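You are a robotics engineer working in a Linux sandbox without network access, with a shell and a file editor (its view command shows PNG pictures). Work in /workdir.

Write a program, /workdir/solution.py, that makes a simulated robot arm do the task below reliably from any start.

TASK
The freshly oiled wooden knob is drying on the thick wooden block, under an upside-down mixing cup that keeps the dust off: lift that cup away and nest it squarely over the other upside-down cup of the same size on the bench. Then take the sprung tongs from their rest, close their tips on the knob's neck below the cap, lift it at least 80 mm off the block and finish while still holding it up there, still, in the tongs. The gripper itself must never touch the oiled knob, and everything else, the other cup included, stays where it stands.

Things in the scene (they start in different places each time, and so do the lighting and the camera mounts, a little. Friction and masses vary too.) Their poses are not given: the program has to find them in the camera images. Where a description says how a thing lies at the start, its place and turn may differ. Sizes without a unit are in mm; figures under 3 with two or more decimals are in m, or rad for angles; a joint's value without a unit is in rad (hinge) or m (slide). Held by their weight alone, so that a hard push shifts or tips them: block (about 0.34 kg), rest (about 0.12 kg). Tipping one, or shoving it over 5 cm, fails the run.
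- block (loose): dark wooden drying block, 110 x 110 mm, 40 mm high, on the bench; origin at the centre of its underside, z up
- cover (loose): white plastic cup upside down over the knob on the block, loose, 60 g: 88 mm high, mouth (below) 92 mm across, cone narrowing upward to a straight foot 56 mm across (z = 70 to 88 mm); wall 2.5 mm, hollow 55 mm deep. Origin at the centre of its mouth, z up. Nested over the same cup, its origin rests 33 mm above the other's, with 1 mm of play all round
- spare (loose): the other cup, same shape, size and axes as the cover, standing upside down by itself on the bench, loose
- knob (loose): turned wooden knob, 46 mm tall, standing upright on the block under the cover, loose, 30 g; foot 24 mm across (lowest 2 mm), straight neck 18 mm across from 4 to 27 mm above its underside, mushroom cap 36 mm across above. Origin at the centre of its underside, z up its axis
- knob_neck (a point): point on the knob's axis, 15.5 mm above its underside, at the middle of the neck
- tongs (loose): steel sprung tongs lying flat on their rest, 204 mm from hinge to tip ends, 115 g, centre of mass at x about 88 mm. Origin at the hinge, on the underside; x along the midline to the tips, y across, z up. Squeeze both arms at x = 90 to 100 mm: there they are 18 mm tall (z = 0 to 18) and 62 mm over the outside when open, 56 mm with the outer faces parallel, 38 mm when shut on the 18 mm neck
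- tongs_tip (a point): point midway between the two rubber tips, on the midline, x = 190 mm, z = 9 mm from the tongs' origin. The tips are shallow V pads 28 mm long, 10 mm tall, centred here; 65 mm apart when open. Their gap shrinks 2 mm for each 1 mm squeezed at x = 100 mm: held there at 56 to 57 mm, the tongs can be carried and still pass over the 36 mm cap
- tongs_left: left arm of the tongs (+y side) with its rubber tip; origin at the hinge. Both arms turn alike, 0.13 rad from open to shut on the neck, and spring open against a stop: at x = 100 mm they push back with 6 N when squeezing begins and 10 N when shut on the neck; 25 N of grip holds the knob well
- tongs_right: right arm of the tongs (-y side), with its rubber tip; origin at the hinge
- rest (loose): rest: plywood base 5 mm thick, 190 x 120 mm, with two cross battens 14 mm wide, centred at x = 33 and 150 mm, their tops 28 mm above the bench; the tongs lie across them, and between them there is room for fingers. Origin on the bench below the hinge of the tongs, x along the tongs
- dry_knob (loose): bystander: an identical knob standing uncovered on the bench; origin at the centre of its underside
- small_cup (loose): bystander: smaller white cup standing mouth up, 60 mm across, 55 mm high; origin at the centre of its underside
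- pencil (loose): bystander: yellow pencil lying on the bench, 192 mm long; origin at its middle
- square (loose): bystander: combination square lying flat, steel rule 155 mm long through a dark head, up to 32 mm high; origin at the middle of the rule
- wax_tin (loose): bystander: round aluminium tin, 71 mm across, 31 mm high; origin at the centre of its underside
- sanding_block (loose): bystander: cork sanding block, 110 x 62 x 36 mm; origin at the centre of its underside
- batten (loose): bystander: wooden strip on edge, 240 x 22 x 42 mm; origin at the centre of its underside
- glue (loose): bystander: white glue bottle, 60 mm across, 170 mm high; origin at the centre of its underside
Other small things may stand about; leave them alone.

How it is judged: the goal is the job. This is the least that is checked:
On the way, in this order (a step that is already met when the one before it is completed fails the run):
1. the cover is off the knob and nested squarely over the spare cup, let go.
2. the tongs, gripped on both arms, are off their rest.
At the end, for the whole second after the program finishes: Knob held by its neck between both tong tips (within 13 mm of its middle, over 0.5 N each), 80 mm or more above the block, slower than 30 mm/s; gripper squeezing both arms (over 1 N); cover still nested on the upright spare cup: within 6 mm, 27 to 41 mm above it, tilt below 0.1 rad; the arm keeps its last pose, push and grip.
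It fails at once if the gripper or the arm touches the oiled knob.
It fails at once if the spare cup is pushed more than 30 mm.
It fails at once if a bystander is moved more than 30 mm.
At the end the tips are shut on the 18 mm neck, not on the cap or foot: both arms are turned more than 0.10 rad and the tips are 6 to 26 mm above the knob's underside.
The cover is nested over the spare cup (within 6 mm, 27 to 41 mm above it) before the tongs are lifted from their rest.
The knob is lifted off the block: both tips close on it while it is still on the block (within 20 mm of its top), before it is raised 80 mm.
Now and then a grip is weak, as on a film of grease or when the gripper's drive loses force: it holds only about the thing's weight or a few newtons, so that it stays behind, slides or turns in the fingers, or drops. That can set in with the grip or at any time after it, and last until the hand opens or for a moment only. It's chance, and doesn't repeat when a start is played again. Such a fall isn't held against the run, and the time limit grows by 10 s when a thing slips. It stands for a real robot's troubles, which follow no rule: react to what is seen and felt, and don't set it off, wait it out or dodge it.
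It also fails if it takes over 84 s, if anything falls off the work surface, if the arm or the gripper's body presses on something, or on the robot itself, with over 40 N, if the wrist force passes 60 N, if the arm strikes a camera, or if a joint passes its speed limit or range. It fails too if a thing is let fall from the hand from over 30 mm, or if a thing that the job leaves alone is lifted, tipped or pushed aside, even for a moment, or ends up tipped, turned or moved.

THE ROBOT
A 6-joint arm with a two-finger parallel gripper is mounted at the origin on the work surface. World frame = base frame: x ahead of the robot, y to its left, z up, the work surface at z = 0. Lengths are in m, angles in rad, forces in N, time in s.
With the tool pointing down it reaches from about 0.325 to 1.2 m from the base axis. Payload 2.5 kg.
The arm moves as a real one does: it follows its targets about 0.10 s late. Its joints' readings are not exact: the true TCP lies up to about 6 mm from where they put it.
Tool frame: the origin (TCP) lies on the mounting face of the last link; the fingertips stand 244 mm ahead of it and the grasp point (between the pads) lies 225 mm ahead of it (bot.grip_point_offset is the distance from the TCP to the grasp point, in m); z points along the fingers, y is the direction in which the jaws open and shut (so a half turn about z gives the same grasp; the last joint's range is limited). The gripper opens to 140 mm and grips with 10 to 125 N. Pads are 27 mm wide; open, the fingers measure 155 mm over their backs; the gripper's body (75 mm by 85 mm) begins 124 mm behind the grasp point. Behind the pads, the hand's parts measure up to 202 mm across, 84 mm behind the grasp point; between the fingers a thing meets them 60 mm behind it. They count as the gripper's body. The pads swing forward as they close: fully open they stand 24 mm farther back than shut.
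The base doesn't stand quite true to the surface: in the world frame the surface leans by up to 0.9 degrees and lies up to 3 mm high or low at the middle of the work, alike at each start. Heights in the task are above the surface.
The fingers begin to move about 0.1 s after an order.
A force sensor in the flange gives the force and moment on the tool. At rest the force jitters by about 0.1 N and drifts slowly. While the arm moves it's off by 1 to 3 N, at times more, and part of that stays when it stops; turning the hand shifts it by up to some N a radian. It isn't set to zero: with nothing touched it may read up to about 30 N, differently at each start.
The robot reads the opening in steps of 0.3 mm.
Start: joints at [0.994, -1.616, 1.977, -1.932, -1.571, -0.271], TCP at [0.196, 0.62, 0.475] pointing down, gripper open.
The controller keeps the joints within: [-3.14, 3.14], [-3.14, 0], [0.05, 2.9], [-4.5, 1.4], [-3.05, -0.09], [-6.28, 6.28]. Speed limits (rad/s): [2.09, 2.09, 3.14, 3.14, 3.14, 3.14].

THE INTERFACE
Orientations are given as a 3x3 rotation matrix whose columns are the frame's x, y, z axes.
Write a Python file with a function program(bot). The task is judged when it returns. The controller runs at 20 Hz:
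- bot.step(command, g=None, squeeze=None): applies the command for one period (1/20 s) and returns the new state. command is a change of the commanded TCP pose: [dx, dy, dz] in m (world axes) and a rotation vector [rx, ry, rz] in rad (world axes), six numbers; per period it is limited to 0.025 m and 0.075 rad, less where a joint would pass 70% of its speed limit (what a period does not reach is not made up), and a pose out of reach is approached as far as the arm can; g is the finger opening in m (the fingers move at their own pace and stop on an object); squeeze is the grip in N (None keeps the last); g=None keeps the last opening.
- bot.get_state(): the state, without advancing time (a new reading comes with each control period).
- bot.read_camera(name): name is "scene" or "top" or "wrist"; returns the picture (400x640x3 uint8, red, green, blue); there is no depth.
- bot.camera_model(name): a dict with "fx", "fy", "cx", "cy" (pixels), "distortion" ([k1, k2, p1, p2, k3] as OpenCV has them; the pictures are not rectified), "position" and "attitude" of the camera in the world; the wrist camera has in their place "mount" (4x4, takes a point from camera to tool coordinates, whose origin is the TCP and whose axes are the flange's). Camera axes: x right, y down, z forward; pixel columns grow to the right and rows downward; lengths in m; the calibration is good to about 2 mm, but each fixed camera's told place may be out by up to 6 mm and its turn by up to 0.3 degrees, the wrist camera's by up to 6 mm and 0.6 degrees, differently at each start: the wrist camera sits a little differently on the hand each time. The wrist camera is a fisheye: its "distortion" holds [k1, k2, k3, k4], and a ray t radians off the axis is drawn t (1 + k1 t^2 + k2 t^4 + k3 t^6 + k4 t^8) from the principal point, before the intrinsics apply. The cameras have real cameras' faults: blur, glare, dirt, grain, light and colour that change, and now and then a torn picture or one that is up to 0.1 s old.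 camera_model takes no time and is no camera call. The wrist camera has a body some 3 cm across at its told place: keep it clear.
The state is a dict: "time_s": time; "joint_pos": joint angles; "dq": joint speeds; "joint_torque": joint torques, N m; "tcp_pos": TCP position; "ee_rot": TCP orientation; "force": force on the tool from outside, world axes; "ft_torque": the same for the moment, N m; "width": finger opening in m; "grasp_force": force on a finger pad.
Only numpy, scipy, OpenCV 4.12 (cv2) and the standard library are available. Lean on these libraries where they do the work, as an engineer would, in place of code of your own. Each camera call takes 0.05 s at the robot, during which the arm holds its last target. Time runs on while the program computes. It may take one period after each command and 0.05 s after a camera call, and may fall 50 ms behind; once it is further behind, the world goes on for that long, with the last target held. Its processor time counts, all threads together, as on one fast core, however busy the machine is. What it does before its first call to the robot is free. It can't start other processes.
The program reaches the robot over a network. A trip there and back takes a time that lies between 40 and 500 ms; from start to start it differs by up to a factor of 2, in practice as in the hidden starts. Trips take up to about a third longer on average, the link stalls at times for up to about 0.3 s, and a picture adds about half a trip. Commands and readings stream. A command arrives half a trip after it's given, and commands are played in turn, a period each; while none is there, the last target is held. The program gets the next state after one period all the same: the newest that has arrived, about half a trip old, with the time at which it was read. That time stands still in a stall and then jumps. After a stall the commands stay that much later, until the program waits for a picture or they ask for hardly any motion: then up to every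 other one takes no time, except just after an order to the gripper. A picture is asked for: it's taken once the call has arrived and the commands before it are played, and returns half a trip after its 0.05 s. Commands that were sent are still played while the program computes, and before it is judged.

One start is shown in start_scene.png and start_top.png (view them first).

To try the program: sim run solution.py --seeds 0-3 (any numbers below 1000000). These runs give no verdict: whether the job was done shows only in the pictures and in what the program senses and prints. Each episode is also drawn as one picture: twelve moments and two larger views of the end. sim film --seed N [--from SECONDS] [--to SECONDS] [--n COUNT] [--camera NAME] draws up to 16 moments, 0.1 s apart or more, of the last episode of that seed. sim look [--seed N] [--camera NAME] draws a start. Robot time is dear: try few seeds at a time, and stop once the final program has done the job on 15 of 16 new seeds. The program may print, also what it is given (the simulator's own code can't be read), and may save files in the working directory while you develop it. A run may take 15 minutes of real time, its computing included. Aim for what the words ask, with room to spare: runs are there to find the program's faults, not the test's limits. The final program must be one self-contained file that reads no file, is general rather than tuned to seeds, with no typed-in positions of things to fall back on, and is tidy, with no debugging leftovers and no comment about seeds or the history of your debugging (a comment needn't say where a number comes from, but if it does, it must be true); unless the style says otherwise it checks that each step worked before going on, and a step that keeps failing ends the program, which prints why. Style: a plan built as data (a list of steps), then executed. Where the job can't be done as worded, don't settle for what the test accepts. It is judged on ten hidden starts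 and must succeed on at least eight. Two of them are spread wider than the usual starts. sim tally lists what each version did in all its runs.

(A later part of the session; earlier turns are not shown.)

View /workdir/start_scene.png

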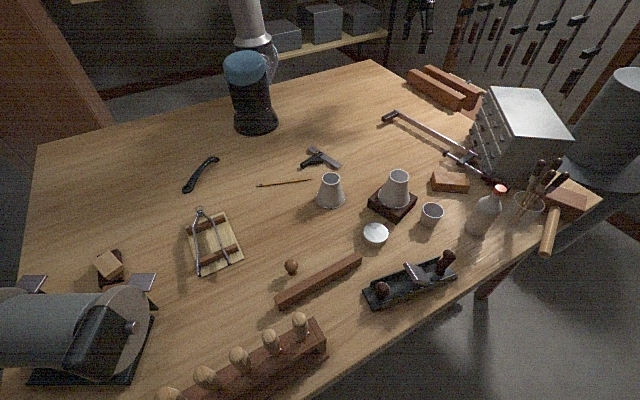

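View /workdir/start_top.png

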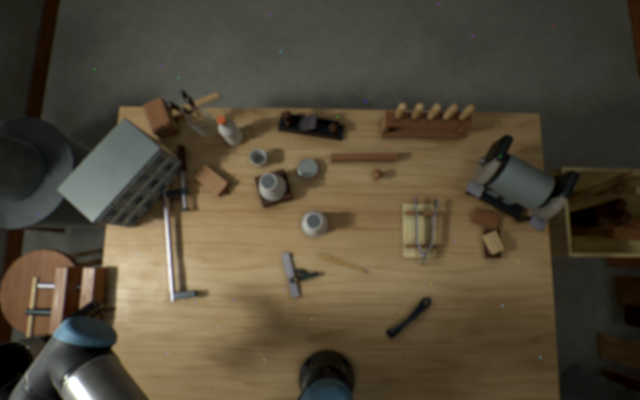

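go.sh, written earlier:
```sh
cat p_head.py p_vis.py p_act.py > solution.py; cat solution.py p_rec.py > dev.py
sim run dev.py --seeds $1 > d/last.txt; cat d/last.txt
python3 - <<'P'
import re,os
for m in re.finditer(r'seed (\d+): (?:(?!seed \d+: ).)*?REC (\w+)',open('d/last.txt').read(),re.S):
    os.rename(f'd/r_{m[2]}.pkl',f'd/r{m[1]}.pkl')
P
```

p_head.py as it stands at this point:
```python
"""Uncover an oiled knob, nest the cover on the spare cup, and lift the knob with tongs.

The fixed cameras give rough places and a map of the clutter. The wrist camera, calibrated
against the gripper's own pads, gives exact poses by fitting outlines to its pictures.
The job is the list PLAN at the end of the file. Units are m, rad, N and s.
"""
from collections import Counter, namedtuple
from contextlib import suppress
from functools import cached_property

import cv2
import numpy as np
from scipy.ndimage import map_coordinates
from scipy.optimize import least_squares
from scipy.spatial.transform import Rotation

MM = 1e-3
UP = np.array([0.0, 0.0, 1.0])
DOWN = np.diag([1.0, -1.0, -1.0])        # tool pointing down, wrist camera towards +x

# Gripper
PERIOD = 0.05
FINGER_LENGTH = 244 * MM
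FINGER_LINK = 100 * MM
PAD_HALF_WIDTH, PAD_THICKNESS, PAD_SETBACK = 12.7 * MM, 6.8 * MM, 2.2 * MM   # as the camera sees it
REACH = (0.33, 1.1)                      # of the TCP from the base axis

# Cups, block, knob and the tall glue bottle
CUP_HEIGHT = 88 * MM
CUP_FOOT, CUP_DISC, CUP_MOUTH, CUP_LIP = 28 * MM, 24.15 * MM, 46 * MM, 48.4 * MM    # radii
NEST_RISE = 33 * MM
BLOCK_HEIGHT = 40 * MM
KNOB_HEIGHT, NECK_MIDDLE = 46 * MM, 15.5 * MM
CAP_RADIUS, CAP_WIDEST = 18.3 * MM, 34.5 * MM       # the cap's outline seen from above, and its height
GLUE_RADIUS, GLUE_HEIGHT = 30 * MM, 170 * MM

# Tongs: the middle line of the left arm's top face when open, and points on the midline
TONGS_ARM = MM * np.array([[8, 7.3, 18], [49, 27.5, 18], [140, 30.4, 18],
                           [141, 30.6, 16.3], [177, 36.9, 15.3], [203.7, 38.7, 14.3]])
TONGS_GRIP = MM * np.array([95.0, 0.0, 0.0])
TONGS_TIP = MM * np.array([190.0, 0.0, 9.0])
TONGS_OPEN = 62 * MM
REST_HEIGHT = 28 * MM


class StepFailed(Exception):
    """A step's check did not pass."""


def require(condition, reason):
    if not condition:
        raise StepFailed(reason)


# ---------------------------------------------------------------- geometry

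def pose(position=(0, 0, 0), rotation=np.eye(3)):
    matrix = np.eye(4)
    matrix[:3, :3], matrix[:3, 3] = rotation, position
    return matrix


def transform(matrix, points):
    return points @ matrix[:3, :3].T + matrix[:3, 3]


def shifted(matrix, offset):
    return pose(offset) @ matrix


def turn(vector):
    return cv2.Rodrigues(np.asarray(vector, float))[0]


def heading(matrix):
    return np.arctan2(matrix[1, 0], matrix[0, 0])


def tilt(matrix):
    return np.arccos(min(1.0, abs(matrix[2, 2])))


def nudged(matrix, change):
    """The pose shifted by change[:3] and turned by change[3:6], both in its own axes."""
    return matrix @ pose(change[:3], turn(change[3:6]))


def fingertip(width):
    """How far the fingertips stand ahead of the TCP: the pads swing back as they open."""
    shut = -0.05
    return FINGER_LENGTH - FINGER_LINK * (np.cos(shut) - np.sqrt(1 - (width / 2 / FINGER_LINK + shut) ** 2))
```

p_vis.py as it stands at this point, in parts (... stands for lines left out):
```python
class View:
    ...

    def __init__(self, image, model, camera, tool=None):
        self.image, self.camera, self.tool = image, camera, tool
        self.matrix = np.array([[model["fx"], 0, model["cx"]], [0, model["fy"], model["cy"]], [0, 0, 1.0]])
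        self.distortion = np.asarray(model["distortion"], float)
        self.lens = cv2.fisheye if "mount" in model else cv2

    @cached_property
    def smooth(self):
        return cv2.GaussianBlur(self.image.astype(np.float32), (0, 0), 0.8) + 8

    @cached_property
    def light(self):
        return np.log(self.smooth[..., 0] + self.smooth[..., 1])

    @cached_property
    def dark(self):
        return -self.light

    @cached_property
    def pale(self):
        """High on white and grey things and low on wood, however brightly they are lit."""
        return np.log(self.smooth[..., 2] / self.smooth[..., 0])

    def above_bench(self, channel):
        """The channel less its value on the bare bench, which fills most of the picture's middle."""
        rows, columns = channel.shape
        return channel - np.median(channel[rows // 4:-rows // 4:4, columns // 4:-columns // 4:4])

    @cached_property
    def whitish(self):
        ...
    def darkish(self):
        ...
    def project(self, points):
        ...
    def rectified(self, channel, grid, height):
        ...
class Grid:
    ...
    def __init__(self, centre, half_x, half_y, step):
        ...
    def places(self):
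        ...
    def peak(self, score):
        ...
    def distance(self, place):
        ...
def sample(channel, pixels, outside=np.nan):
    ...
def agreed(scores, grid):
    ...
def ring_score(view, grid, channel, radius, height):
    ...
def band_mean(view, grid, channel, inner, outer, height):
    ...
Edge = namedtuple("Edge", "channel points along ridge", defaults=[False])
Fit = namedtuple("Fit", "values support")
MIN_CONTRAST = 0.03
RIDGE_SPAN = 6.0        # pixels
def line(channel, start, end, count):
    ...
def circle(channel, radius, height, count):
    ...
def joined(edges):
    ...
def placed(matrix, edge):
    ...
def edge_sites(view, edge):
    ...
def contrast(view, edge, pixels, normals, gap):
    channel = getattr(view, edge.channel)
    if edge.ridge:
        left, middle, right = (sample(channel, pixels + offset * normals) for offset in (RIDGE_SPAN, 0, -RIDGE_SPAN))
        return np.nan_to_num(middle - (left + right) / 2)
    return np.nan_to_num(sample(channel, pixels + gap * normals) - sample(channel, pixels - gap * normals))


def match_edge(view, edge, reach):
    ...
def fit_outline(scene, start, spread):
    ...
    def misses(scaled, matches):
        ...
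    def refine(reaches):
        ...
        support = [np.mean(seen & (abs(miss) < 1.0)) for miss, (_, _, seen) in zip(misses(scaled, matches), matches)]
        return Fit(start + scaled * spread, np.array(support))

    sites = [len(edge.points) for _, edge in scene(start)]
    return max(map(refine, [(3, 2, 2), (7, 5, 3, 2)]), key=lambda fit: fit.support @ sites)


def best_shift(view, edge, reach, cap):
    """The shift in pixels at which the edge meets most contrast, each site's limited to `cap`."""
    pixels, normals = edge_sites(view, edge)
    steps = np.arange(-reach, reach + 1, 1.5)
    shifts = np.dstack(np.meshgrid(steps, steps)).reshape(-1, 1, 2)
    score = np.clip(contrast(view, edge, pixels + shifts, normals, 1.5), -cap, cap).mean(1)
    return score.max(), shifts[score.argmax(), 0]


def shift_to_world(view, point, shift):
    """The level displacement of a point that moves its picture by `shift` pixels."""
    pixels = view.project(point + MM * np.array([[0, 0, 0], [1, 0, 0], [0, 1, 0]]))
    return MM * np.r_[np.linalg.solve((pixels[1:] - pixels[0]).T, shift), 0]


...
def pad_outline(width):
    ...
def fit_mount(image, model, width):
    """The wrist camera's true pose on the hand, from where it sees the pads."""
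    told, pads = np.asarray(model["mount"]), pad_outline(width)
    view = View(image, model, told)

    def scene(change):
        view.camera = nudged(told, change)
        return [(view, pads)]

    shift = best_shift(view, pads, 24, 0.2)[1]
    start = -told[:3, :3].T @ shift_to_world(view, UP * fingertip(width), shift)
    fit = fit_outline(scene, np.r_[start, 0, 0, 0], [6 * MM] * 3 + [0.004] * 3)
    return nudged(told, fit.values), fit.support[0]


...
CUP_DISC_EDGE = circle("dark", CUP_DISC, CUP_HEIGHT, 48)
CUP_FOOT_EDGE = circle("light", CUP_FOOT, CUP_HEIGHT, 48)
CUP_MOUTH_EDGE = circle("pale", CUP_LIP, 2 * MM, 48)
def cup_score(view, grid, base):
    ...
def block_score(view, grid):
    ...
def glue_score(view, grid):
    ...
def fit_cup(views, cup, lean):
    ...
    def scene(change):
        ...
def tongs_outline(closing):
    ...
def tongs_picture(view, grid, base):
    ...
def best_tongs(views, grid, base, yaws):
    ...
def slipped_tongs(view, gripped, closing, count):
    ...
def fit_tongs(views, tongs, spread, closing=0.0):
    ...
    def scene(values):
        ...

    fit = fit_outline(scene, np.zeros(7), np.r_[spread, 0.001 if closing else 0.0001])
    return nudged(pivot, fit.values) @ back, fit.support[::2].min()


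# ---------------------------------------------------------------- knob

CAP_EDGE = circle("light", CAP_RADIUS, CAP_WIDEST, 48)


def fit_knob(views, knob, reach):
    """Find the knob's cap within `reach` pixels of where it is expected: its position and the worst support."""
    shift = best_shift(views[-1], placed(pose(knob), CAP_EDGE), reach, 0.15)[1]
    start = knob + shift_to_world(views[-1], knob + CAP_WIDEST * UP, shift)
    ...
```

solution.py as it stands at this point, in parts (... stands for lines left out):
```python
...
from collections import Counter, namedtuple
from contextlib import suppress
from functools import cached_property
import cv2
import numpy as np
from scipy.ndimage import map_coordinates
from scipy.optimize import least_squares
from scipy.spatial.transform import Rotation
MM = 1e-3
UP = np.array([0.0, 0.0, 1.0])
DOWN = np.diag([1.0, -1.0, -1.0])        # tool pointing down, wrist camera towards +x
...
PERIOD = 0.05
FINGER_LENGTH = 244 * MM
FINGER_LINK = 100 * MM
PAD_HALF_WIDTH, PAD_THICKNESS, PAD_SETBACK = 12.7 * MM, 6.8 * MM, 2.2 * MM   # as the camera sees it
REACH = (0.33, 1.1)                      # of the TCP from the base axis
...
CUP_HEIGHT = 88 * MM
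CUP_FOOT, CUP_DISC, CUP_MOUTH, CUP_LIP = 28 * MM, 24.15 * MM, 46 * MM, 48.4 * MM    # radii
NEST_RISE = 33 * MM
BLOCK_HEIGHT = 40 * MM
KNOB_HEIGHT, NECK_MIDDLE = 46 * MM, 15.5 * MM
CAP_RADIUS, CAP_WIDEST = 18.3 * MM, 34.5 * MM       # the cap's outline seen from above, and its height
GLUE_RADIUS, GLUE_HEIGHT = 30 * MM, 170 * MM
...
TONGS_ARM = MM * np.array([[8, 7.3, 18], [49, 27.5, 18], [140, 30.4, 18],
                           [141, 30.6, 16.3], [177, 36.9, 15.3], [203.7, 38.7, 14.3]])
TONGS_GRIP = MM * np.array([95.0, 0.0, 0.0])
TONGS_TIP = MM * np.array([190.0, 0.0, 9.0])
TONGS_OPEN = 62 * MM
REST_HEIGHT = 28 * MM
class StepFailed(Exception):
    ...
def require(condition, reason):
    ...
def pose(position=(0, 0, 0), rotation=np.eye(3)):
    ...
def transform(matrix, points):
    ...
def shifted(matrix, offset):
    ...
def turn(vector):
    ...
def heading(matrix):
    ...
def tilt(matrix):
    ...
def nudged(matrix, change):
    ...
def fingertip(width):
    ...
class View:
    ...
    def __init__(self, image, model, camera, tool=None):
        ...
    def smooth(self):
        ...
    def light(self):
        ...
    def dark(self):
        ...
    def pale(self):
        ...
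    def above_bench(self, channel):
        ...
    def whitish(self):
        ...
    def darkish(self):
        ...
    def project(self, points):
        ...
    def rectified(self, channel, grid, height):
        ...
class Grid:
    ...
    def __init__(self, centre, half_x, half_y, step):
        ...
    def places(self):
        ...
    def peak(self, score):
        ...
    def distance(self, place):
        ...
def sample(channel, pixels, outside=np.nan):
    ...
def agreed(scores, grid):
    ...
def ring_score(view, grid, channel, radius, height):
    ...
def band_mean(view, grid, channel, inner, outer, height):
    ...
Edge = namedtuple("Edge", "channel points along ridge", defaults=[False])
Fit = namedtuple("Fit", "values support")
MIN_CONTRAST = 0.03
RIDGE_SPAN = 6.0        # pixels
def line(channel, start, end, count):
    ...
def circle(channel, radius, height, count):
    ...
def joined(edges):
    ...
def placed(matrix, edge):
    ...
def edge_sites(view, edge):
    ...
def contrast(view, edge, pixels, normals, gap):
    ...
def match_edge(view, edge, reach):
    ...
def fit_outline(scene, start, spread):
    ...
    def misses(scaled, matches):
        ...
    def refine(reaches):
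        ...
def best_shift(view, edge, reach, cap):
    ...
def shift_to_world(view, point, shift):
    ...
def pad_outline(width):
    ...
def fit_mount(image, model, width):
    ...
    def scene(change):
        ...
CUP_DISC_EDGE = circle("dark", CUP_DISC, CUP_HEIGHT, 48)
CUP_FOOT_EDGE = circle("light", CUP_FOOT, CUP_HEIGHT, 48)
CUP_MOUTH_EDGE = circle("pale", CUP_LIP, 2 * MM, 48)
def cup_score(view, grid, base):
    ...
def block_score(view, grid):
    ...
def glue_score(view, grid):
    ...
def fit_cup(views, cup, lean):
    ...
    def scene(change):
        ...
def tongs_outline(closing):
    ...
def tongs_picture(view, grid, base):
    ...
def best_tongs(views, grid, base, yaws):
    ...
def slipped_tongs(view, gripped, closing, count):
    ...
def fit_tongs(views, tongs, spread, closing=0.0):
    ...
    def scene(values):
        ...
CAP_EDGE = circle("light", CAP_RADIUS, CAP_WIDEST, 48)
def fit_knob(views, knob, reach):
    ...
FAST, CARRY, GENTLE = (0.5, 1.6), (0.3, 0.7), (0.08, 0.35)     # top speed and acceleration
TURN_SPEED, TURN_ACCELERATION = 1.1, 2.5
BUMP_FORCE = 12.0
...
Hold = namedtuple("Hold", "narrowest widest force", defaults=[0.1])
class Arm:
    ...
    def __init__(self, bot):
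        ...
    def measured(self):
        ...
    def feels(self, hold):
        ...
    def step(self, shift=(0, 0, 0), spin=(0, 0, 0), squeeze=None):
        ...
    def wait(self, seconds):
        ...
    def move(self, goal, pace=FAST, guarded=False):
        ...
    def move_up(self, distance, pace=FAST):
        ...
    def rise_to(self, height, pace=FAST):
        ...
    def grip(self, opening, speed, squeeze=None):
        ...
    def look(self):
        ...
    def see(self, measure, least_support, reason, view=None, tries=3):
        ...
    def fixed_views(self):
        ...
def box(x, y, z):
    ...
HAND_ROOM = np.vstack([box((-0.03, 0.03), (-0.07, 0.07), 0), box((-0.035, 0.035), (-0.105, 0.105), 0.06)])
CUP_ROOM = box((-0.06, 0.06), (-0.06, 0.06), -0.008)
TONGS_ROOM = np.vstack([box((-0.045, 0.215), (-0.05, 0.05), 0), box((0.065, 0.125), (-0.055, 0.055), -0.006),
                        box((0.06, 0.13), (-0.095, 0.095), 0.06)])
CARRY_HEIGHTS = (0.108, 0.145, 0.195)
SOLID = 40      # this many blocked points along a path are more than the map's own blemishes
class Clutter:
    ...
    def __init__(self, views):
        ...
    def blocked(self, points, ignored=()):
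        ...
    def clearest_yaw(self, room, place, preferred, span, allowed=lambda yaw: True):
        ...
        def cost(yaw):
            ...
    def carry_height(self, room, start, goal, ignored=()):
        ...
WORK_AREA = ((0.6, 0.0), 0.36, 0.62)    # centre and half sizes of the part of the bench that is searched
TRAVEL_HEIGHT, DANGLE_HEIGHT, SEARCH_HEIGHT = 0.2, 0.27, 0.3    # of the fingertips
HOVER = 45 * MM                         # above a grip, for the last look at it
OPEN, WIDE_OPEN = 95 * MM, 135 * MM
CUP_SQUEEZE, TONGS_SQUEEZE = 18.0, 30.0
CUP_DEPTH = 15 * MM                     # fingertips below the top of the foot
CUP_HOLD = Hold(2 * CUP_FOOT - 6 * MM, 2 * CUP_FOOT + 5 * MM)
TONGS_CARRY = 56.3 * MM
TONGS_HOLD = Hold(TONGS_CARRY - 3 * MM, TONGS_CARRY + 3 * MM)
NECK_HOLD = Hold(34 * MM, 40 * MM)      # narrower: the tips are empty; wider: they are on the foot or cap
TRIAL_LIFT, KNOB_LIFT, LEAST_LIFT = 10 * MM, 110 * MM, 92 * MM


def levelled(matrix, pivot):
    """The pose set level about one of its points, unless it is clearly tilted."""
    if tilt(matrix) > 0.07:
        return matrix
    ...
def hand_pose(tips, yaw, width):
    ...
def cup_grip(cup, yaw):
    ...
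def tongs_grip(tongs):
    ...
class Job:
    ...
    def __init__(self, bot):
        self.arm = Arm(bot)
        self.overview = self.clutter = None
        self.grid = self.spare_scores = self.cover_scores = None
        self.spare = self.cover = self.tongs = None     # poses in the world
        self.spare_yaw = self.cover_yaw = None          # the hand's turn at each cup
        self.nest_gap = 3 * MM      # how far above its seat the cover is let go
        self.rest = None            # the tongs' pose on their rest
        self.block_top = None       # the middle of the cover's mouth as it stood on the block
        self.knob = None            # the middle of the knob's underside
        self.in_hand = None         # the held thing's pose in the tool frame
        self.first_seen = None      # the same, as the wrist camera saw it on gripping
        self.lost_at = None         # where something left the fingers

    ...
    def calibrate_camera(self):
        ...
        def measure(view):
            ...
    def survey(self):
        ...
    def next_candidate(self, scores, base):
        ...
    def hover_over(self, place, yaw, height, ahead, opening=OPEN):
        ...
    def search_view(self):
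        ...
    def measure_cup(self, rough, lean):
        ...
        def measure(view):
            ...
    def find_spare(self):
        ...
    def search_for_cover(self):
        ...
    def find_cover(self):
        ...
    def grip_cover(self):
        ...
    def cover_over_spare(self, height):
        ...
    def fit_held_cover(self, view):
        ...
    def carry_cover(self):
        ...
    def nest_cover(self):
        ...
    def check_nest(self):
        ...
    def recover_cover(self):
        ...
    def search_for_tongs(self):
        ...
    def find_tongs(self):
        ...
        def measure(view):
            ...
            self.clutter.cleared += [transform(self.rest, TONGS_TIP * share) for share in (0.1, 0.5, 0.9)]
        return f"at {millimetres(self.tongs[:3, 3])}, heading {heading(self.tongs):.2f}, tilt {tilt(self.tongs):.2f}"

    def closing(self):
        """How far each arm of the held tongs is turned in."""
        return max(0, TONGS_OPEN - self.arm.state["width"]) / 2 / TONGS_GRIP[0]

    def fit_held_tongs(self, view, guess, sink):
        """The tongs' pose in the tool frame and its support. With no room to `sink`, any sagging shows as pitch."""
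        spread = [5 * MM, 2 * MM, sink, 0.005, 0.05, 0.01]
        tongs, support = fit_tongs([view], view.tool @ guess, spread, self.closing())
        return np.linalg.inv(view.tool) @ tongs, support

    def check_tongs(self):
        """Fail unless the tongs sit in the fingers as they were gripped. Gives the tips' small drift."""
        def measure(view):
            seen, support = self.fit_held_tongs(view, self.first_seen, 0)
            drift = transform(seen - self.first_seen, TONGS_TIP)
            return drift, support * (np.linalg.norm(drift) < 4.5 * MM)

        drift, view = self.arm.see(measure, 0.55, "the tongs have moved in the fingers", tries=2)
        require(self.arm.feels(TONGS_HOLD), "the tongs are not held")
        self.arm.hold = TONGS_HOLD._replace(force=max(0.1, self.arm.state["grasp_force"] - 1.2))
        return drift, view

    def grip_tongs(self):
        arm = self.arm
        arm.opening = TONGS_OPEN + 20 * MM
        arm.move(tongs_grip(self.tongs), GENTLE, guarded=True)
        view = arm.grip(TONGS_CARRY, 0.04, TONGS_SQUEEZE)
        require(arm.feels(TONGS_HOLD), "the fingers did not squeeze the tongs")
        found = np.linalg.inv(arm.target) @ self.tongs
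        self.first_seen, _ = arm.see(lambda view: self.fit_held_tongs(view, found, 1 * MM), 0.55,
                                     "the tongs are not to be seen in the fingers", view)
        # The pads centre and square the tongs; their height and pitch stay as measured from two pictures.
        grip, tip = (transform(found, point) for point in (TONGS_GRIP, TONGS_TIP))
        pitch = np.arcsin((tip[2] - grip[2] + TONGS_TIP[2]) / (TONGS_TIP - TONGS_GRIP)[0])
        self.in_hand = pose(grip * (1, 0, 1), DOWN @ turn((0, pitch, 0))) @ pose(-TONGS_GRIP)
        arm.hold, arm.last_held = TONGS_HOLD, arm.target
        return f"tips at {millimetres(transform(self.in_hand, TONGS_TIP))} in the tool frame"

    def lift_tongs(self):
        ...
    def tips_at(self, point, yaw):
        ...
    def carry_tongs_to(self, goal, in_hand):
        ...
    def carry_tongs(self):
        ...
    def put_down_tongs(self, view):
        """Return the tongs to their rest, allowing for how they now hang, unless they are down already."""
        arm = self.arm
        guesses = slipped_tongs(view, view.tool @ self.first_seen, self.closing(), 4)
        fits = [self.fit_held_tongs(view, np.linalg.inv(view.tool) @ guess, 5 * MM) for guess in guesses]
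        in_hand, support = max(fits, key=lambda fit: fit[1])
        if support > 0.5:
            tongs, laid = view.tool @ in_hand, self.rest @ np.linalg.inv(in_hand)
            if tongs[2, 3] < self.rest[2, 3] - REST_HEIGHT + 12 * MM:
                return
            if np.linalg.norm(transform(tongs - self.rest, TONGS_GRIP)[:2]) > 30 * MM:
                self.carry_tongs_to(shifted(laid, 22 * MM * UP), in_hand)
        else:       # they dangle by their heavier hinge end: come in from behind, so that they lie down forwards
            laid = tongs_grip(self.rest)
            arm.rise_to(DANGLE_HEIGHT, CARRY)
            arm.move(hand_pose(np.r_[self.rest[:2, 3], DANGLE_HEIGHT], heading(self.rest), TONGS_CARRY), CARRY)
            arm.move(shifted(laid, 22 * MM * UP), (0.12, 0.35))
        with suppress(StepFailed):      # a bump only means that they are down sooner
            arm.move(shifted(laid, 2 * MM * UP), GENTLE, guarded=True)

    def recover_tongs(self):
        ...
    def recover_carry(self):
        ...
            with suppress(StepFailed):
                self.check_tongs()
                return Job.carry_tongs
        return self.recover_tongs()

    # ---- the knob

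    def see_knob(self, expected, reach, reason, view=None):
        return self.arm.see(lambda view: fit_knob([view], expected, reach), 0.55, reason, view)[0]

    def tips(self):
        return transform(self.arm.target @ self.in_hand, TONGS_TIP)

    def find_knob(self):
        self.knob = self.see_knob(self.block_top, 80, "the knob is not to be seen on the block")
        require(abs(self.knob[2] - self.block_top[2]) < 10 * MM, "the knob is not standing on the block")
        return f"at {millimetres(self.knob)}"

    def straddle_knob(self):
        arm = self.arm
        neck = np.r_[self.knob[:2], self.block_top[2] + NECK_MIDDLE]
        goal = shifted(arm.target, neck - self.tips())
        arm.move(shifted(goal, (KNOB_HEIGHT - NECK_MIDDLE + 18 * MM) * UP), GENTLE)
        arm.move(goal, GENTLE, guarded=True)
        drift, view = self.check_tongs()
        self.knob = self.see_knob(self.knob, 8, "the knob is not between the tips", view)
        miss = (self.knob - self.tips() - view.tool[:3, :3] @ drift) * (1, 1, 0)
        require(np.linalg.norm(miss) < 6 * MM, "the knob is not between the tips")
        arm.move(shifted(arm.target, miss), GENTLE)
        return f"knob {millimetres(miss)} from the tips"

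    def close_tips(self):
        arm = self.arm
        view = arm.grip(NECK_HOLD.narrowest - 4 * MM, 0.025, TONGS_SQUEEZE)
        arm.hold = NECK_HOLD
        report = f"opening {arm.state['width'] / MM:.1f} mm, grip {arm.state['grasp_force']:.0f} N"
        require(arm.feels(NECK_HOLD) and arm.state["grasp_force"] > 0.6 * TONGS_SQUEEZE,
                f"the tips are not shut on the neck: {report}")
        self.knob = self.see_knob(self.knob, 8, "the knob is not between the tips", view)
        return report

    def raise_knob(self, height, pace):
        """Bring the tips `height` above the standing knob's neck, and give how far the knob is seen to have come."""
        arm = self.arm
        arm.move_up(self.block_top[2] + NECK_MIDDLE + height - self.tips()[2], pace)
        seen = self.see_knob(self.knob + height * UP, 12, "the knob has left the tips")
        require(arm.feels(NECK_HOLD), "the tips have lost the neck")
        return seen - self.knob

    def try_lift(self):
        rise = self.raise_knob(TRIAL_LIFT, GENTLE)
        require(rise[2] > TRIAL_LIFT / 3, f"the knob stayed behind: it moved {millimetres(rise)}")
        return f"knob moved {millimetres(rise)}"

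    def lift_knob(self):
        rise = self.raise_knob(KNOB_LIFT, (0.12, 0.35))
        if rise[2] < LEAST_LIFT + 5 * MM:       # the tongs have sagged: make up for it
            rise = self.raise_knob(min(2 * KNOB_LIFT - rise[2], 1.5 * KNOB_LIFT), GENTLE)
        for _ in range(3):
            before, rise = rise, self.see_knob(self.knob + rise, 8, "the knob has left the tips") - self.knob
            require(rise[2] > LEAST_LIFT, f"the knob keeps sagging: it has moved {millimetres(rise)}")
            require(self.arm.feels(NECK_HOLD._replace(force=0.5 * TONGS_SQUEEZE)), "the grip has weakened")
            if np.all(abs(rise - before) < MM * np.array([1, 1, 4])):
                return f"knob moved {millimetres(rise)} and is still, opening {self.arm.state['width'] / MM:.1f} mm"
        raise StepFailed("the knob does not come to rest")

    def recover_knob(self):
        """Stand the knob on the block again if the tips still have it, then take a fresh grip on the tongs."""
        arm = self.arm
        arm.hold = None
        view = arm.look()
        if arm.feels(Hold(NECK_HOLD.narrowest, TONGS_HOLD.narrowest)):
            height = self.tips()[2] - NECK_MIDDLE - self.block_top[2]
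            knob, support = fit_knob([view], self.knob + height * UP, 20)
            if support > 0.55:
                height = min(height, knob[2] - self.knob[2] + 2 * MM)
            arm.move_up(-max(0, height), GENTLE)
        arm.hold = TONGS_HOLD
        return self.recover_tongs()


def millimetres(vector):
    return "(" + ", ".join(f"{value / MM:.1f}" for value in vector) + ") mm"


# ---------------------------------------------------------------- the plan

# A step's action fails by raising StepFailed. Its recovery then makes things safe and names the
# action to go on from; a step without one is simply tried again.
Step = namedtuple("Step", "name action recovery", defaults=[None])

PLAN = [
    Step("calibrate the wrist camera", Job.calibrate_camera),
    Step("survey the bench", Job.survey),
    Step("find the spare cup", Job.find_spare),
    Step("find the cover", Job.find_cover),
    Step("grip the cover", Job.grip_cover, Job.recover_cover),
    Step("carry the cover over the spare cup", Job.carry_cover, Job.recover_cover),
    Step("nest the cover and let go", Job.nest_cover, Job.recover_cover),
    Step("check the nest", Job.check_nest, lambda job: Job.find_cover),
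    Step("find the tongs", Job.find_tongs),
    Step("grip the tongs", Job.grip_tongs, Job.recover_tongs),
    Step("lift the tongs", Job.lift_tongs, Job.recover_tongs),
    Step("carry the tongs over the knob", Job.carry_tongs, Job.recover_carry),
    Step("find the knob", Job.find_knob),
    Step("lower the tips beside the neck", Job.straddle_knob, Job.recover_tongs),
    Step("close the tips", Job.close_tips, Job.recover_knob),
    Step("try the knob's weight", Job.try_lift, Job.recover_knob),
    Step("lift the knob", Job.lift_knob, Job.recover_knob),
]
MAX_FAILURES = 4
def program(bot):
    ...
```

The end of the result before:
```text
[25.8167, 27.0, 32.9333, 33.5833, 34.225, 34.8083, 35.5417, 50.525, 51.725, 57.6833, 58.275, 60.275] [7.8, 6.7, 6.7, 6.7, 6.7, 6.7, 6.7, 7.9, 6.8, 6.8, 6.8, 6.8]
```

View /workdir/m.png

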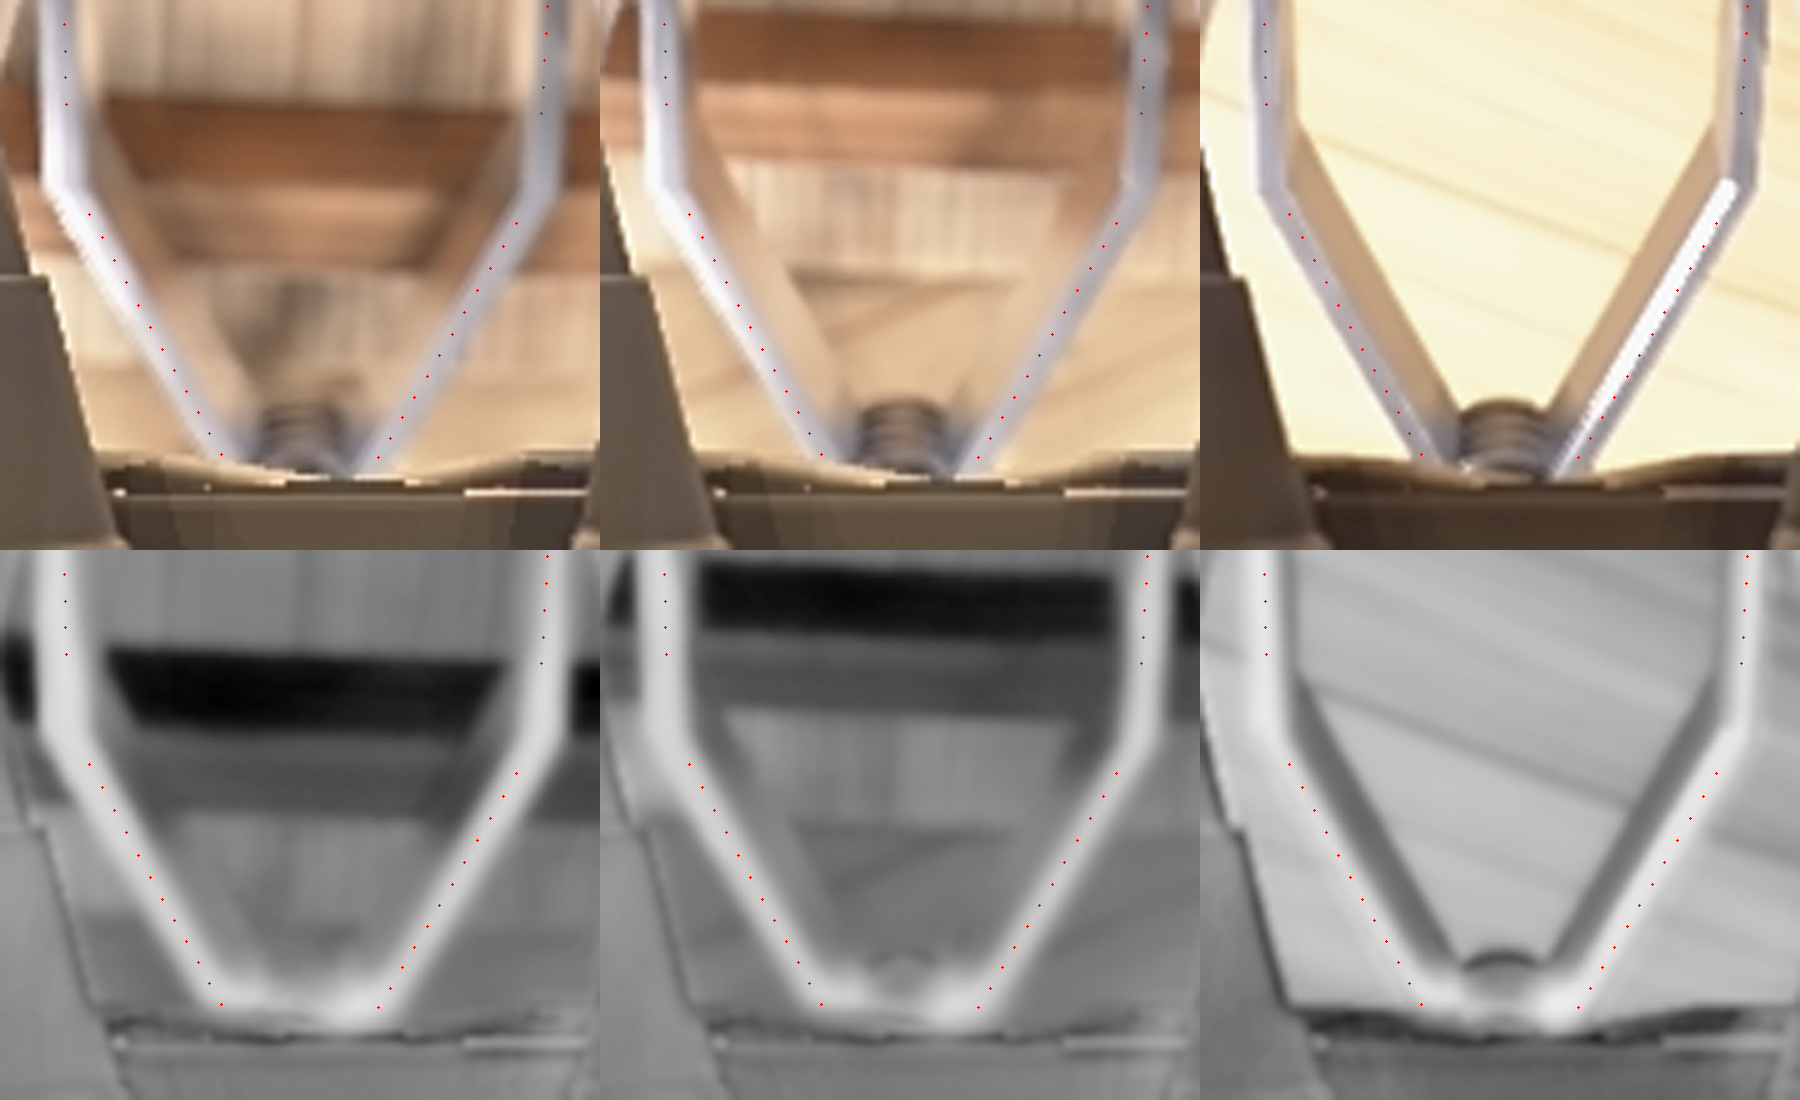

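```bash
cd /workdir; cat > t23.py <<'E'
exec(open('lib.py').read()); exec(open('p_act.py').read())
S=(6,7,8,9,10,11,12,13,14,15,22,30,31,32,33,34,35,36,37)
R={s:load(s)[1] for s in S}
H=pose([-.095,0,.2384],DOWN)@pose(TONGS_GRIP,turn((0,.02,0)))@pose(-TONGS_GRIP)
c0=contrast
for name,span,fn in (('mean6',6,lambda l,m,r:m-(l+r)/2),('max6',6,lambda l,m,r:m-np.maximum(l,r)),('max7.5',7.5,lambda l,m,r:m-np.maximum(l,r)),('mean9',9,lambda l,m,r:m-(l+r)/2),('mix',6,lambda l,m,r:m-.75*np.maximum(l,r)-.25*np.minimum(l,r))):
  def contrast(view,edge,pixels,normals,gap):
    if not edge.ridge: return c0(view,edge,pixels,normals,gap)
    return np.nan_to_num(fn(*(sample(view.pale,pixels+o*normals) for o in (span,0,-span))))
  A=[];B=[];su0=[];su1=[]
  for s,V in R.items():
    ref=None;ref2=None;a=[0];b=[0]
    for v in V:
        if v.tool is None or v.st['time_s']<21: continue
        c=(.062-v.st['width'])/.19
        if v.st['width']>.06: ref=None
        if .0555<v.st['width']<.057:
            if ref is None: ref=np.linalg.inv(v.tool)@fit_tongs([v],v.tool@H,[5*MM,2*MM,1*MM,.005,.05,.01],c)[0]; continue
            P,su=fit_tongs([v],v.tool@ref,[0,2*MM,0,.005,.05,.01],c); a.append(transform(np.linalg.inv(v.tool)@P-ref,TONGS_TIP)[2]*1e3); su0.append(su)
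        if v.st['width']<.04 and ref is not None:
            if ref2 is None: ref2=np.linalg.inv(v.tool)@fit_tongs([v],v.tool@ref,[5*MM,2*MM,1*MM,.005,.05,.01],c)[0]; continue
            P,su=fit_tongs([v],v.tool@ref2,[0,2*MM,0,.005,.05,.01],c); b.append(transform(np.linalg.inv(v.tool)@P-ref2,TONGS_TIP)[2]*1e3); su1.append(su)
    A.append(max(a,key=abs));B.append(max(b,key=abs))
  print(name,np.round(A,1),min(su0).round(2),'\n   ',np.round(B,1),min(su1).round(2))
E
cat > t24.py <<'E'
exec(open('lib.py').read()); exec(open('p_act.py').read())
S=(6,7,8,9,10,11,12,13,14,15,22,30,31,32,33,34,35,36,37)
for s in S:
    D,V=load(s); W=[v for v in V if v.tool is not None and v.st['time_s']>22 and v.st['width']<.057]
    hv=[v for v in W if v.st['width']>.05 and .34<v.tool[2,3]<.36][-1]; i=V.index(hv); out=''
    for v in V[i:i+5] if s not in (30,33) else [hv]:
        v.yellow=np.log(v.smooth[...,1]/v.smooth[...,2])
        tip=transform(v.tool,np.array([.095,0,.231])); k=np.r_[tip[:2],tip[2]-(.074 if v is hv else .0155)]
        E=[CAP_EDGE,circle('yellow',.017,CAP_WIDEST,48)]
        sh=best_shift(v,placed(pose(k),E[0]),20,.15)[1]; st=k+shift_to_world(v,k+CAP_WIDEST*UP,sh)
        f=fit_outline(lambda p:[(v,placed(pose(p),e)) for e in E],st,[.005,.005,.003]); out+=f' | {(f.values-k)[2]*1e3:5.1f} {f.support[0]:.2f} {f.support[1]:.2f}'
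    print(s,out)
E
python3 t23.py & python3 t24.py > d/o24.txt; wait; cat d/o24.txt
```

```text
mean6 [-1.3 -0.9 -0.4 -1.7  0.7 -0.7 -1.  -0.8 -0.8 -0.7 -1.4 -1.2 -2.6  0.6 -1.7 -1.3 -1.1 -1.7 -4.7] 0.63 
    [ 1.2  1.4  1.2  0.3  1.1  1.7  0.7  1.9  1.4  1.9  0.9  0.  -1.4  1.   0.   0.9  0.7  3.1  2.1] 0.45
max6 [-0.8  2.4  1.1  2.6 -1.  -0.5 -2.3  1.3 -0.6  1.6 -1.4 -0.6 -0.8 -0.5  0.3 -2.9 -1.4  0.8 -1.7] 0.57 
    [ 1.8  1.3  0.1  0.7 -2.5 -0.3  0.6  1.  -1.7 -1.5 -0.5  0.  -0.8  0.9  0.   0.5  1.4  0.3  2.3] 0.52
max7.5 [-1.4  1.7  1.2  0.9 -0.8  0.7 -2.   2.   1.2  1.1 -2.7 -1.4 -2.8 -0.6 -0.8 -2.9  2.2  1.2 -2.3] 0.5 
    [ 3.   0.3 -0.4 -0.7 -2.5  1.4  0.9  1.1  1.3 -1.7  0.5  0.  -0.8  1.2  0.  -0.6  0.9 -0.3  1.7] 0.5
mean9 [-2.9 -0.7  0.5 -1.2 -0.6 -1.7 -2.4  0.4 -0.8  0.2 -3.9 -1.8 -1.8 -2.  -1.4 -1.9 -1.4 -0.6 -2.6] 0.52 
    [ 1.3  1.2  1.6 -1.4  0.9  1.4  1.   0.9  0.9  1.5  1.1  0.  -1.   4.4  0.   2.6  4.1  3.1  2.1] 0.51
mix [-1.3  1.1 -0.4 -0.4 -1.  -0.2 -1.7  1.   1.2  1.4 -2.3 -0.8 -1.7 -0.2 -1.3 -2.3 -1.9  0.3 -3.7] 0.64 
    [ 1.8  1.1  0.5  0.3  0.5  0.5  0.7  1.   1.1  1.4  0.7  0.   0.5  0.8  0.   0.4  1.2 -0.3  2.6] 0.5
6  |  -1.1 0.71 0.81 |   1.5 0.79 0.79 |   2.1 0.79 0.92 |   1.5 0.81 0.85 |   0.5 0.77 0.85
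7  |  -1.0 0.90 0.77 |   0.8 0.94 0.73 |   0.7 0.94 0.81 |   0.7 0.90 0.79 |  -0.0 0.96 0.79
8  |   1.5 1.00 1.00 |   1.5 1.00 0.98 |   1.5 0.94 0.98 |   1.6 0.94 0.98 |   0.7 0.94 0.96
9  |   1.7 0.90 0.71 |   1.6 0.96 0.83 |   1.8 0.94 0.73 |   1.9 0.94 0.73 |   1.4 0.94 0.83
10  |   3.2 0.96 0.96 |   3.0 1.00 1.00 |   2.9 0.96 0.96 |   2.1 0.96 0.94 |   2.1 0.98 0.98
11  |   2.4 0.56 0.85 |   1.5 0.77 0.94 |   1.4 0.79 0.94 |   0.7 0.73 0.92 |   1.9 0.56 0.92
12  |   0.3 0.75 0.92 |  -0.5 0.83 0.79 |  -0.2 0.77 0.90 |  -1.1 0.77 0.90 |  -0.5 0.73 0.90
13  |   2.0 0.83 1.00 |   2.0 0.96 1.00 |   2.0 0.94 1.00 |   0.9 0.96 1.00 |   1.4 0.92 1.00
14  |   1.7 0.83 0.88 |   1.5 0.85 0.79 |   2.0 0.85 0.79 |   1.2 0.90 0.94 |   0.9 0.92 0.98
15  |   0.4 0.96 0.98 |  -0.4 1.00 0.94 |  -0.1 0.94 0.96 |  -1.2 0.94 0.92 |  -1.2 0.90 0.98
22  |  -1.1 0.98 1.00 |  -1.5 1.00 0.92 |  -1.6 0.98 0.92 |  -2.6 1.00 1.00 |  -2.6 1.00 0.98
30  |   1.9 0.58 0.90
31  |  -1.1 0.81 0.98 |  -0.1 1.00 0.98 |  -0.3 0.98 1.00 |  -1.1 0.98 1.00 |  -0.9 0.98 1.00
32  |   2.2 0.75 1.00 |   2.1 0.94 0.98 |   2.3 0.92 1.00 |   1.4 0.94 1.00 |   2.2 0.71 0.98
33  |   2.1 0.56 0.83
34  |   1.6 0.94 0.98 |   1.6 0.94 1.00 |   1.8 0.94 1.00 |   0.9 0.96 1.00 |   1.2 0.92 1.00
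35  |   1.4 0.94 0.96 |   1.7 0.98 0.98 |   1.7 0.94 0.94 |   0.5 0.98 0.98 |   0.4 0.98 1.00
36  |   0.1 0.71 0.69 |   1.6 0.71 0.77 |   1.8 0.81 0.85 |   1.2 0.69 0.85 |  -5.6 0.31 0.40
37  |   0.2 0.83 0.98 |   0.2 0.98 0.96 |  -0.2 0.90 0.98 |  -1.2 0.96 1.00 |  -0.5 0.73 1.00
```

```bash
cd /workdir; python3 - <<'E'
def rep(a,b,n=1):
    global s
    assert s.count(a)==n,(s.count(a),a); s=s.replace(a,b)
def sect(a,b,new):
    global s
    i=s.index(a); j=s.index(b,i) if b else len(s); s=s[:i]+new+s[j:]
s=open('p_head.py').read()
rep("CAP_RADIUS, CAP_WIDEST = 18.3 * MM, 34.5 * MM       # the cap's outline seen from above, and its height","CAP_WIDEST = 34.5 * MM                   # height of the cap's outline as seen from above")
open('p_head.py','w').write(s)
s=open('p_vis.py').read()
rep("middle - (left + right) / 2)","middle - 0.75 * np.maximum(left, right) - 0.25 * np.minimum(left, right))")
rep('''    def above_bench''','''    @cached_property
    def yellow(self):
        """Higher on the knob than on the reddish block, in shadow too."""
        return np.log(self.smooth[..., 1] / self.smooth[..., 2])

    def above_bench''')
sect("def best_shift","def shift_to_world",'''def best_shift(view, edges, reach, cap):
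    """The shift in pixels at which the edges meet most contrast, each site's limited to `cap`."""
    steps = np.arange(-reach, reach + 1, 1.5)
    shifts, score = np.dstack(np.meshgrid(steps, steps)).reshape(-1, 1, 2), 0
    for edge in edges:
        pixels, normals = edge_sites(view, edge)
        score = score + np.clip(contrast(view, edge, pixels + shifts, normals, 1.5), -cap, cap).mean(1)
    return shifts[score.argmax(), 0]


''')
rep("best_shift(view, pads, 24, 0.2)[1]","best_shift(view, [pads], 24, 0.2)")
sect("CAP_EDGE =",None,'''CAP_EDGES = [circle("light", 18.3 * MM, CAP_WIDEST, 48), circle("yellow", 17 * MM, CAP_WIDEST, 48)]


def fit_knob(view, knob, reach):
    """Find the knob by its cap, within `reach` pixels of where it is expected: its position and the support."""
    def scene(place):
        return [(view, placed(pose(place), edge)) for edge in CAP_EDGES]

    shift = best_shift(view, [edge for _, edge in scene(knob)], reach, 0.1)
    starts = (knob, knob + shift_to_world(view, knob + CAP_WIDEST * UP, shift))
    fits = [fit_outline(scene, start, [5 * MM, 5 * MM, 1.5 * MM]) for start in starts]
    return max(((fit.values, fit.support.mean()) for fit in fits), key=lambda match: match[1])

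''')
open('p_vis.py','w').write(s)
s=open('p_act.py').read()
rep("< 4.5 * MM)","< 6 * MM)"); rep('measure, 0.55, "the tongs have moved','measure, 0.45, "the tongs have moved')
rep("found, 1 * MM), 0.55,","found, 1 * MM), 0.5,")
rep("With no room to `sink`, any sagging shows as pitch.","It may have moved by about `play`.")
rep("def fit_held_tongs(self, view, guess, sink):","def fit_held_tongs(self, view, guess, play):")
rep("spread = [5 * MM, 2 * MM, sink, 0.005, 0.05, 0.01]","spread = [play[0], 2 * MM, play[1], 0.005, 0.05, 0.01]")
rep("self.first_seen, 0)","self.first_seen, PITCH_ONLY)"); rep("found, 1 * MM)","found, SETTLING)")
rep("TRIAL_LIFT, KNOB","""# How far held tongs may be found to have moved along and down. With neither allowed, a slide shows as pitch.
PITCH_ONLY, SETTLING, SLIDING = (0, 0), (5 * MM, 1 * MM), (5 * MM, 5 * MM)
TRIAL_LIFT, KNOB""")
rep('''        guesses = slipped_tongs(view, view.tool @ self.first_seen, self.closing(), 4)
        fits = [self.fit_held_tongs(view, np.linalg.inv(view.tool) @ guess, 5 * MM) for guess in guesses]
        in_hand, support = max(fits, key=lambda fit: fit[1])
''','''        in_hand, support = self.fit_slipped_tongs(view)
''')
rep('''    def check_tongs''','''    def fit_slipped_tongs(self, view):
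        guesses = slipped_tongs(view, view.tool @ self.first_seen, self.closing(), 4)
        fits = [self.fit_held_tongs(view, np.linalg.inv(view.tool) @ guess, SLIDING) for guess in guesses]
        return max(fits, key=lambda fit: fit[1])

    def check_tongs''')
rep("        self.lost_at = None         # where","        self.cap_in_tongs = None    # the middle of the cap's outline in the frame of the shut tongs\n        self.lost_at = None         # where")
rep("# the same, as the wrist camera saw it on gripping","# the same for the tongs, as the wrist camera saw them on gripping or shutting")
sect("    def see_knob","def millimetres",'''    def see_knob(self, expected, reach, reason, view=None):
        return self.arm.see(lambda view: fit_knob(view, expected, reach), 0.5, reason, view)[0]

    def tips(self):
        return transform(self.arm.target @ self.in_hand, TONGS_TIP)

    def find_knob(self):
        self.knob = self.see_knob(self.block_top, 80, "the knob is not to be seen standing on the block")
        return f"at {millimetres(self.knob)}"

    def straddle_knob(self):
        arm = self.arm
        swing = fingertip(NECK_HOLD.narrowest) - fingertip(TONGS_CARRY)     # shutting lowers the tongs this much
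        goal = shifted(arm.target, np.r_[self.knob[:2], self.block_top[2] + NECK_MIDDLE + swing] - self.tips())
        arm.move(shifted(goal, (KNOB_HEIGHT - NECK_MIDDLE + 18 * MM) * UP), GENTLE)
        arm.move(goal, GENTLE, guarded=True)
        drift, view = self.check_tongs()
        self.knob = self.see_knob(self.knob, 8, "the knob is not between the tips", view)
        miss = (self.knob - self.tips() - view.tool[:3, :3] @ drift) * (1, 1, 0)
        require(np.linalg.norm(miss) < 6 * MM, "the knob is not between the tips")
        arm.move(shifted(arm.target, miss), GENTLE)
        return f"knob {millimetres(miss)} from the tips"

    def close_tips(self):
        arm = self.arm
        view = arm.grip(NECK_HOLD.narrowest - 4 * MM, 0.025, TONGS_SQUEEZE)
        arm.hold = NECK_HOLD
        report = f"opening {arm.state['width'] / MM:.1f} mm, grip {arm.state['grasp_force']:.0f} N"
        require(arm.feels(NECK_HOLD._replace(force=0.6 * TONGS_SQUEEZE)), f"the tips are not shut on the neck: {report}")
        self.knob = self.see_knob(self.knob, 8, "the knob is not between the tips", view)
        self.first_seen, view = arm.see(lambda view: self.fit_held_tongs(view, self.first_seen, SETTLING), 0.35,
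                                        "the tongs have slipped while shutting", view)
        self.cap_in_tongs = transform(np.linalg.inv(view.tool @ self.first_seen), self.knob + CAP_WIDEST * UP)
        return report

    def fit_held_knob(self, view):
        """How far the knob has come from where it stood, looked for where the tongs would have it."""
        tongs, support = self.fit_held_tongs(view, self.first_seen, PITCH_ONLY)
        if support < 0.4:
            tongs = self.fit_slipped_tongs(view)[0]
        knob, support = fit_knob(view, transform(view.tool @ tongs, self.cap_in_tongs) - CAP_WIDEST * UP, 10)
        return knob - self.knob, support

    def knob_rise(self):
        rise, _ = self.arm.see(self.fit_held_knob, 0.45, "the knob is not to be seen in the tips")
        require(self.arm.feels(NECK_HOLD), "the tips have lost the neck")
        return rise

    def try_lift(self):
        self.arm.move_up(TRIAL_LIFT, GENTLE)
        rise = self.knob_rise()
        require(rise[2] > TRIAL_LIFT / 3, f"the knob stayed behind: it moved {millimetres(rise)}")
        return f"knob moved {millimetres(rise)}"

    def lift_knob(self):
        arm = self.arm
        arm.move_up(KNOB_LIFT - TRIAL_LIFT, (0.12, 0.35))
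        rise = self.knob_rise()
        if rise[2] < LEAST_LIFT + 5 * MM:       # the tongs have sagged: make up for it
            arm.move_up(KNOB_LIFT - rise[2], GENTLE)
            rise = self.knob_rise()
        for _ in range(3):
            before, rise = rise, self.knob_rise()
            require(rise[2] > LEAST_LIFT, f"the knob keeps sagging: it has moved {millimetres(rise)}")
            if np.all(abs(rise - before) < MM * np.array([1.5, 1.5, 4])):
                return f"knob moved {millimetres(rise)} and is still, grip {arm.state['grasp_force']:.0f} N"
        raise StepFailed("the knob does not come to rest")

    def recover_knob(self):
        """Stand the knob on the block again if the tips still have it, then take a fresh grip on the tongs."""
        arm = self.arm
        arm.hold = None
        view = arm.look()
        height = self.tips()[2] - NECK_MIDDLE - self.block_top[2]
        if height > TRIAL_LIFT / 2 and arm.feels(Hold(NECK_HOLD.narrowest, TONGS_HOLD.narrowest)):
            rise, support = self.fit_held_knob(view)
            arm.move_up(-np.clip(rise[2] if support > 0.45 else height, 0, height), GENTLE)
        arm.hold = TONGS_HOLD
        return self.recover_tongs()


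''')
open('p_act.py','w').write(s)
E
bash go.sh 30,33,36,37 | grep -v "done$" | grep -E "seed|FAIL|Stop|Done|peaks|knob|Error|Trace|line"
```

```text
seed 30: ran (38.51 s, 1.57 s of it while the program computed)
  peaks (forces smoothed over 0.04 s; joint_speed as a share of its limit): {'wrist_N': 7.81, 'joint_speed': 0.48}
     28.9 s  carry the tongs over the knob: at height 108 mm, heading 0.48, tips drifted (-0.0, -0.3, -0.4) mm
     29.4 s  find the knob: at (693.0, 7.4, 47.3) mm
     31.7 s  lower the tips beside the neck: knob (0.1, 0.4, -0.0) mm from the tips
     34.5 s  try the knob's weight: knob moved (0.0, 0.1, 9.3) mm
     37.1 s  lift the knob: knob moved (-0.3, -0.1, 111.1) mm and is still, grip 30 N
    Done: the knob is held up in the tongs.
seed 33: ran (42.77 s, 1.61 s of it while the program computed)
  peaks (forces smoothed over 0.04 s; joint_speed as a share of its limit): {'wrist_N': 9.12, 'joint_speed': 0.57}
     31.8 s  carry the tongs over the knob: at height 145 mm, heading -0.30, tips drifted (-0.1, -0.1, -1.1) mm
     32.4 s  find the knob: at (522.3, 257.0, 43.9) mm
     34.8 s  lower the tips beside the neck: knob (-0.1, 0.2, -0.0) mm from the tips
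     37.8 s  try the knob's weight: knob moved (0.1, -0.1, 9.0) mm
     41.3 s  lift the knob: knob moved (-0.1, -0.1, 110.3) mm and is still, grip 29 N
    Done: the knob is held up in the tongs.
seed 36: ran (41.32 s, 1.52 s of it while the program computed)
  peaks (forces smoothed over 0.04 s; joint_speed as a share of its limit): {'wrist_N': 7.58, 'joint_speed': 0.47}
     30.9 s  carry the tongs over the knob: at height 108 mm, heading -0.00, tips drifted (0.0, -0.1, 0.2) mm
     31.6 s  find the knob: at (580.3, -61.9, 44.8) mm
     33.9 s  lower the tips beside the neck: knob (-0.3, 0.4, -0.0) mm from the tips
     36.9 s  try the knob's weight: knob moved (-0.1, 0.0, 9.6) mm
     39.9 s  lift the knob: knob moved (-0.7, -0.2, 112.7) mm and is still, grip 29 N
    Done: the knob is held up in the tongs.
seed 37: ran (41.73 s, 1.65 s of it while the program computed)
  peaks (forces smoothed over 0.04 s; joint_speed as a share of its limit): {'wrist_N': 12.82, 'joint_speed': 0.58}
     32.0 s  carry the tongs over the knob: at height 145 mm, heading 0.41, tips drifted (-0.2, -0.1, -2.7) mm
     32.6 s  find the knob: at (525.6, 383.0, 42.3) mm
     34.9 s  lower the tips beside the neck: knob (-0.2, 0.3, -0.0) mm from the tips
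     37.6 s  try the knob's weight: knob moved (0.4, 0.7, 6.0) mm
     40.3 s  lift the knob: knob moved (0.4, 0.6, 106.6) mm and is still, grip 29 N
    Done: the knob is held up in the tongs.
seed 30 drawn, picture: /workdir/pics/film_47_30.png
seed 33 drawn, picture: /workdir/pics/film_47_33.png
seed 36 drawn, picture: /workdir/pics/film_47_36.png
seed 37 drawn, picture: /workdir/pics/film_47_37.png
```

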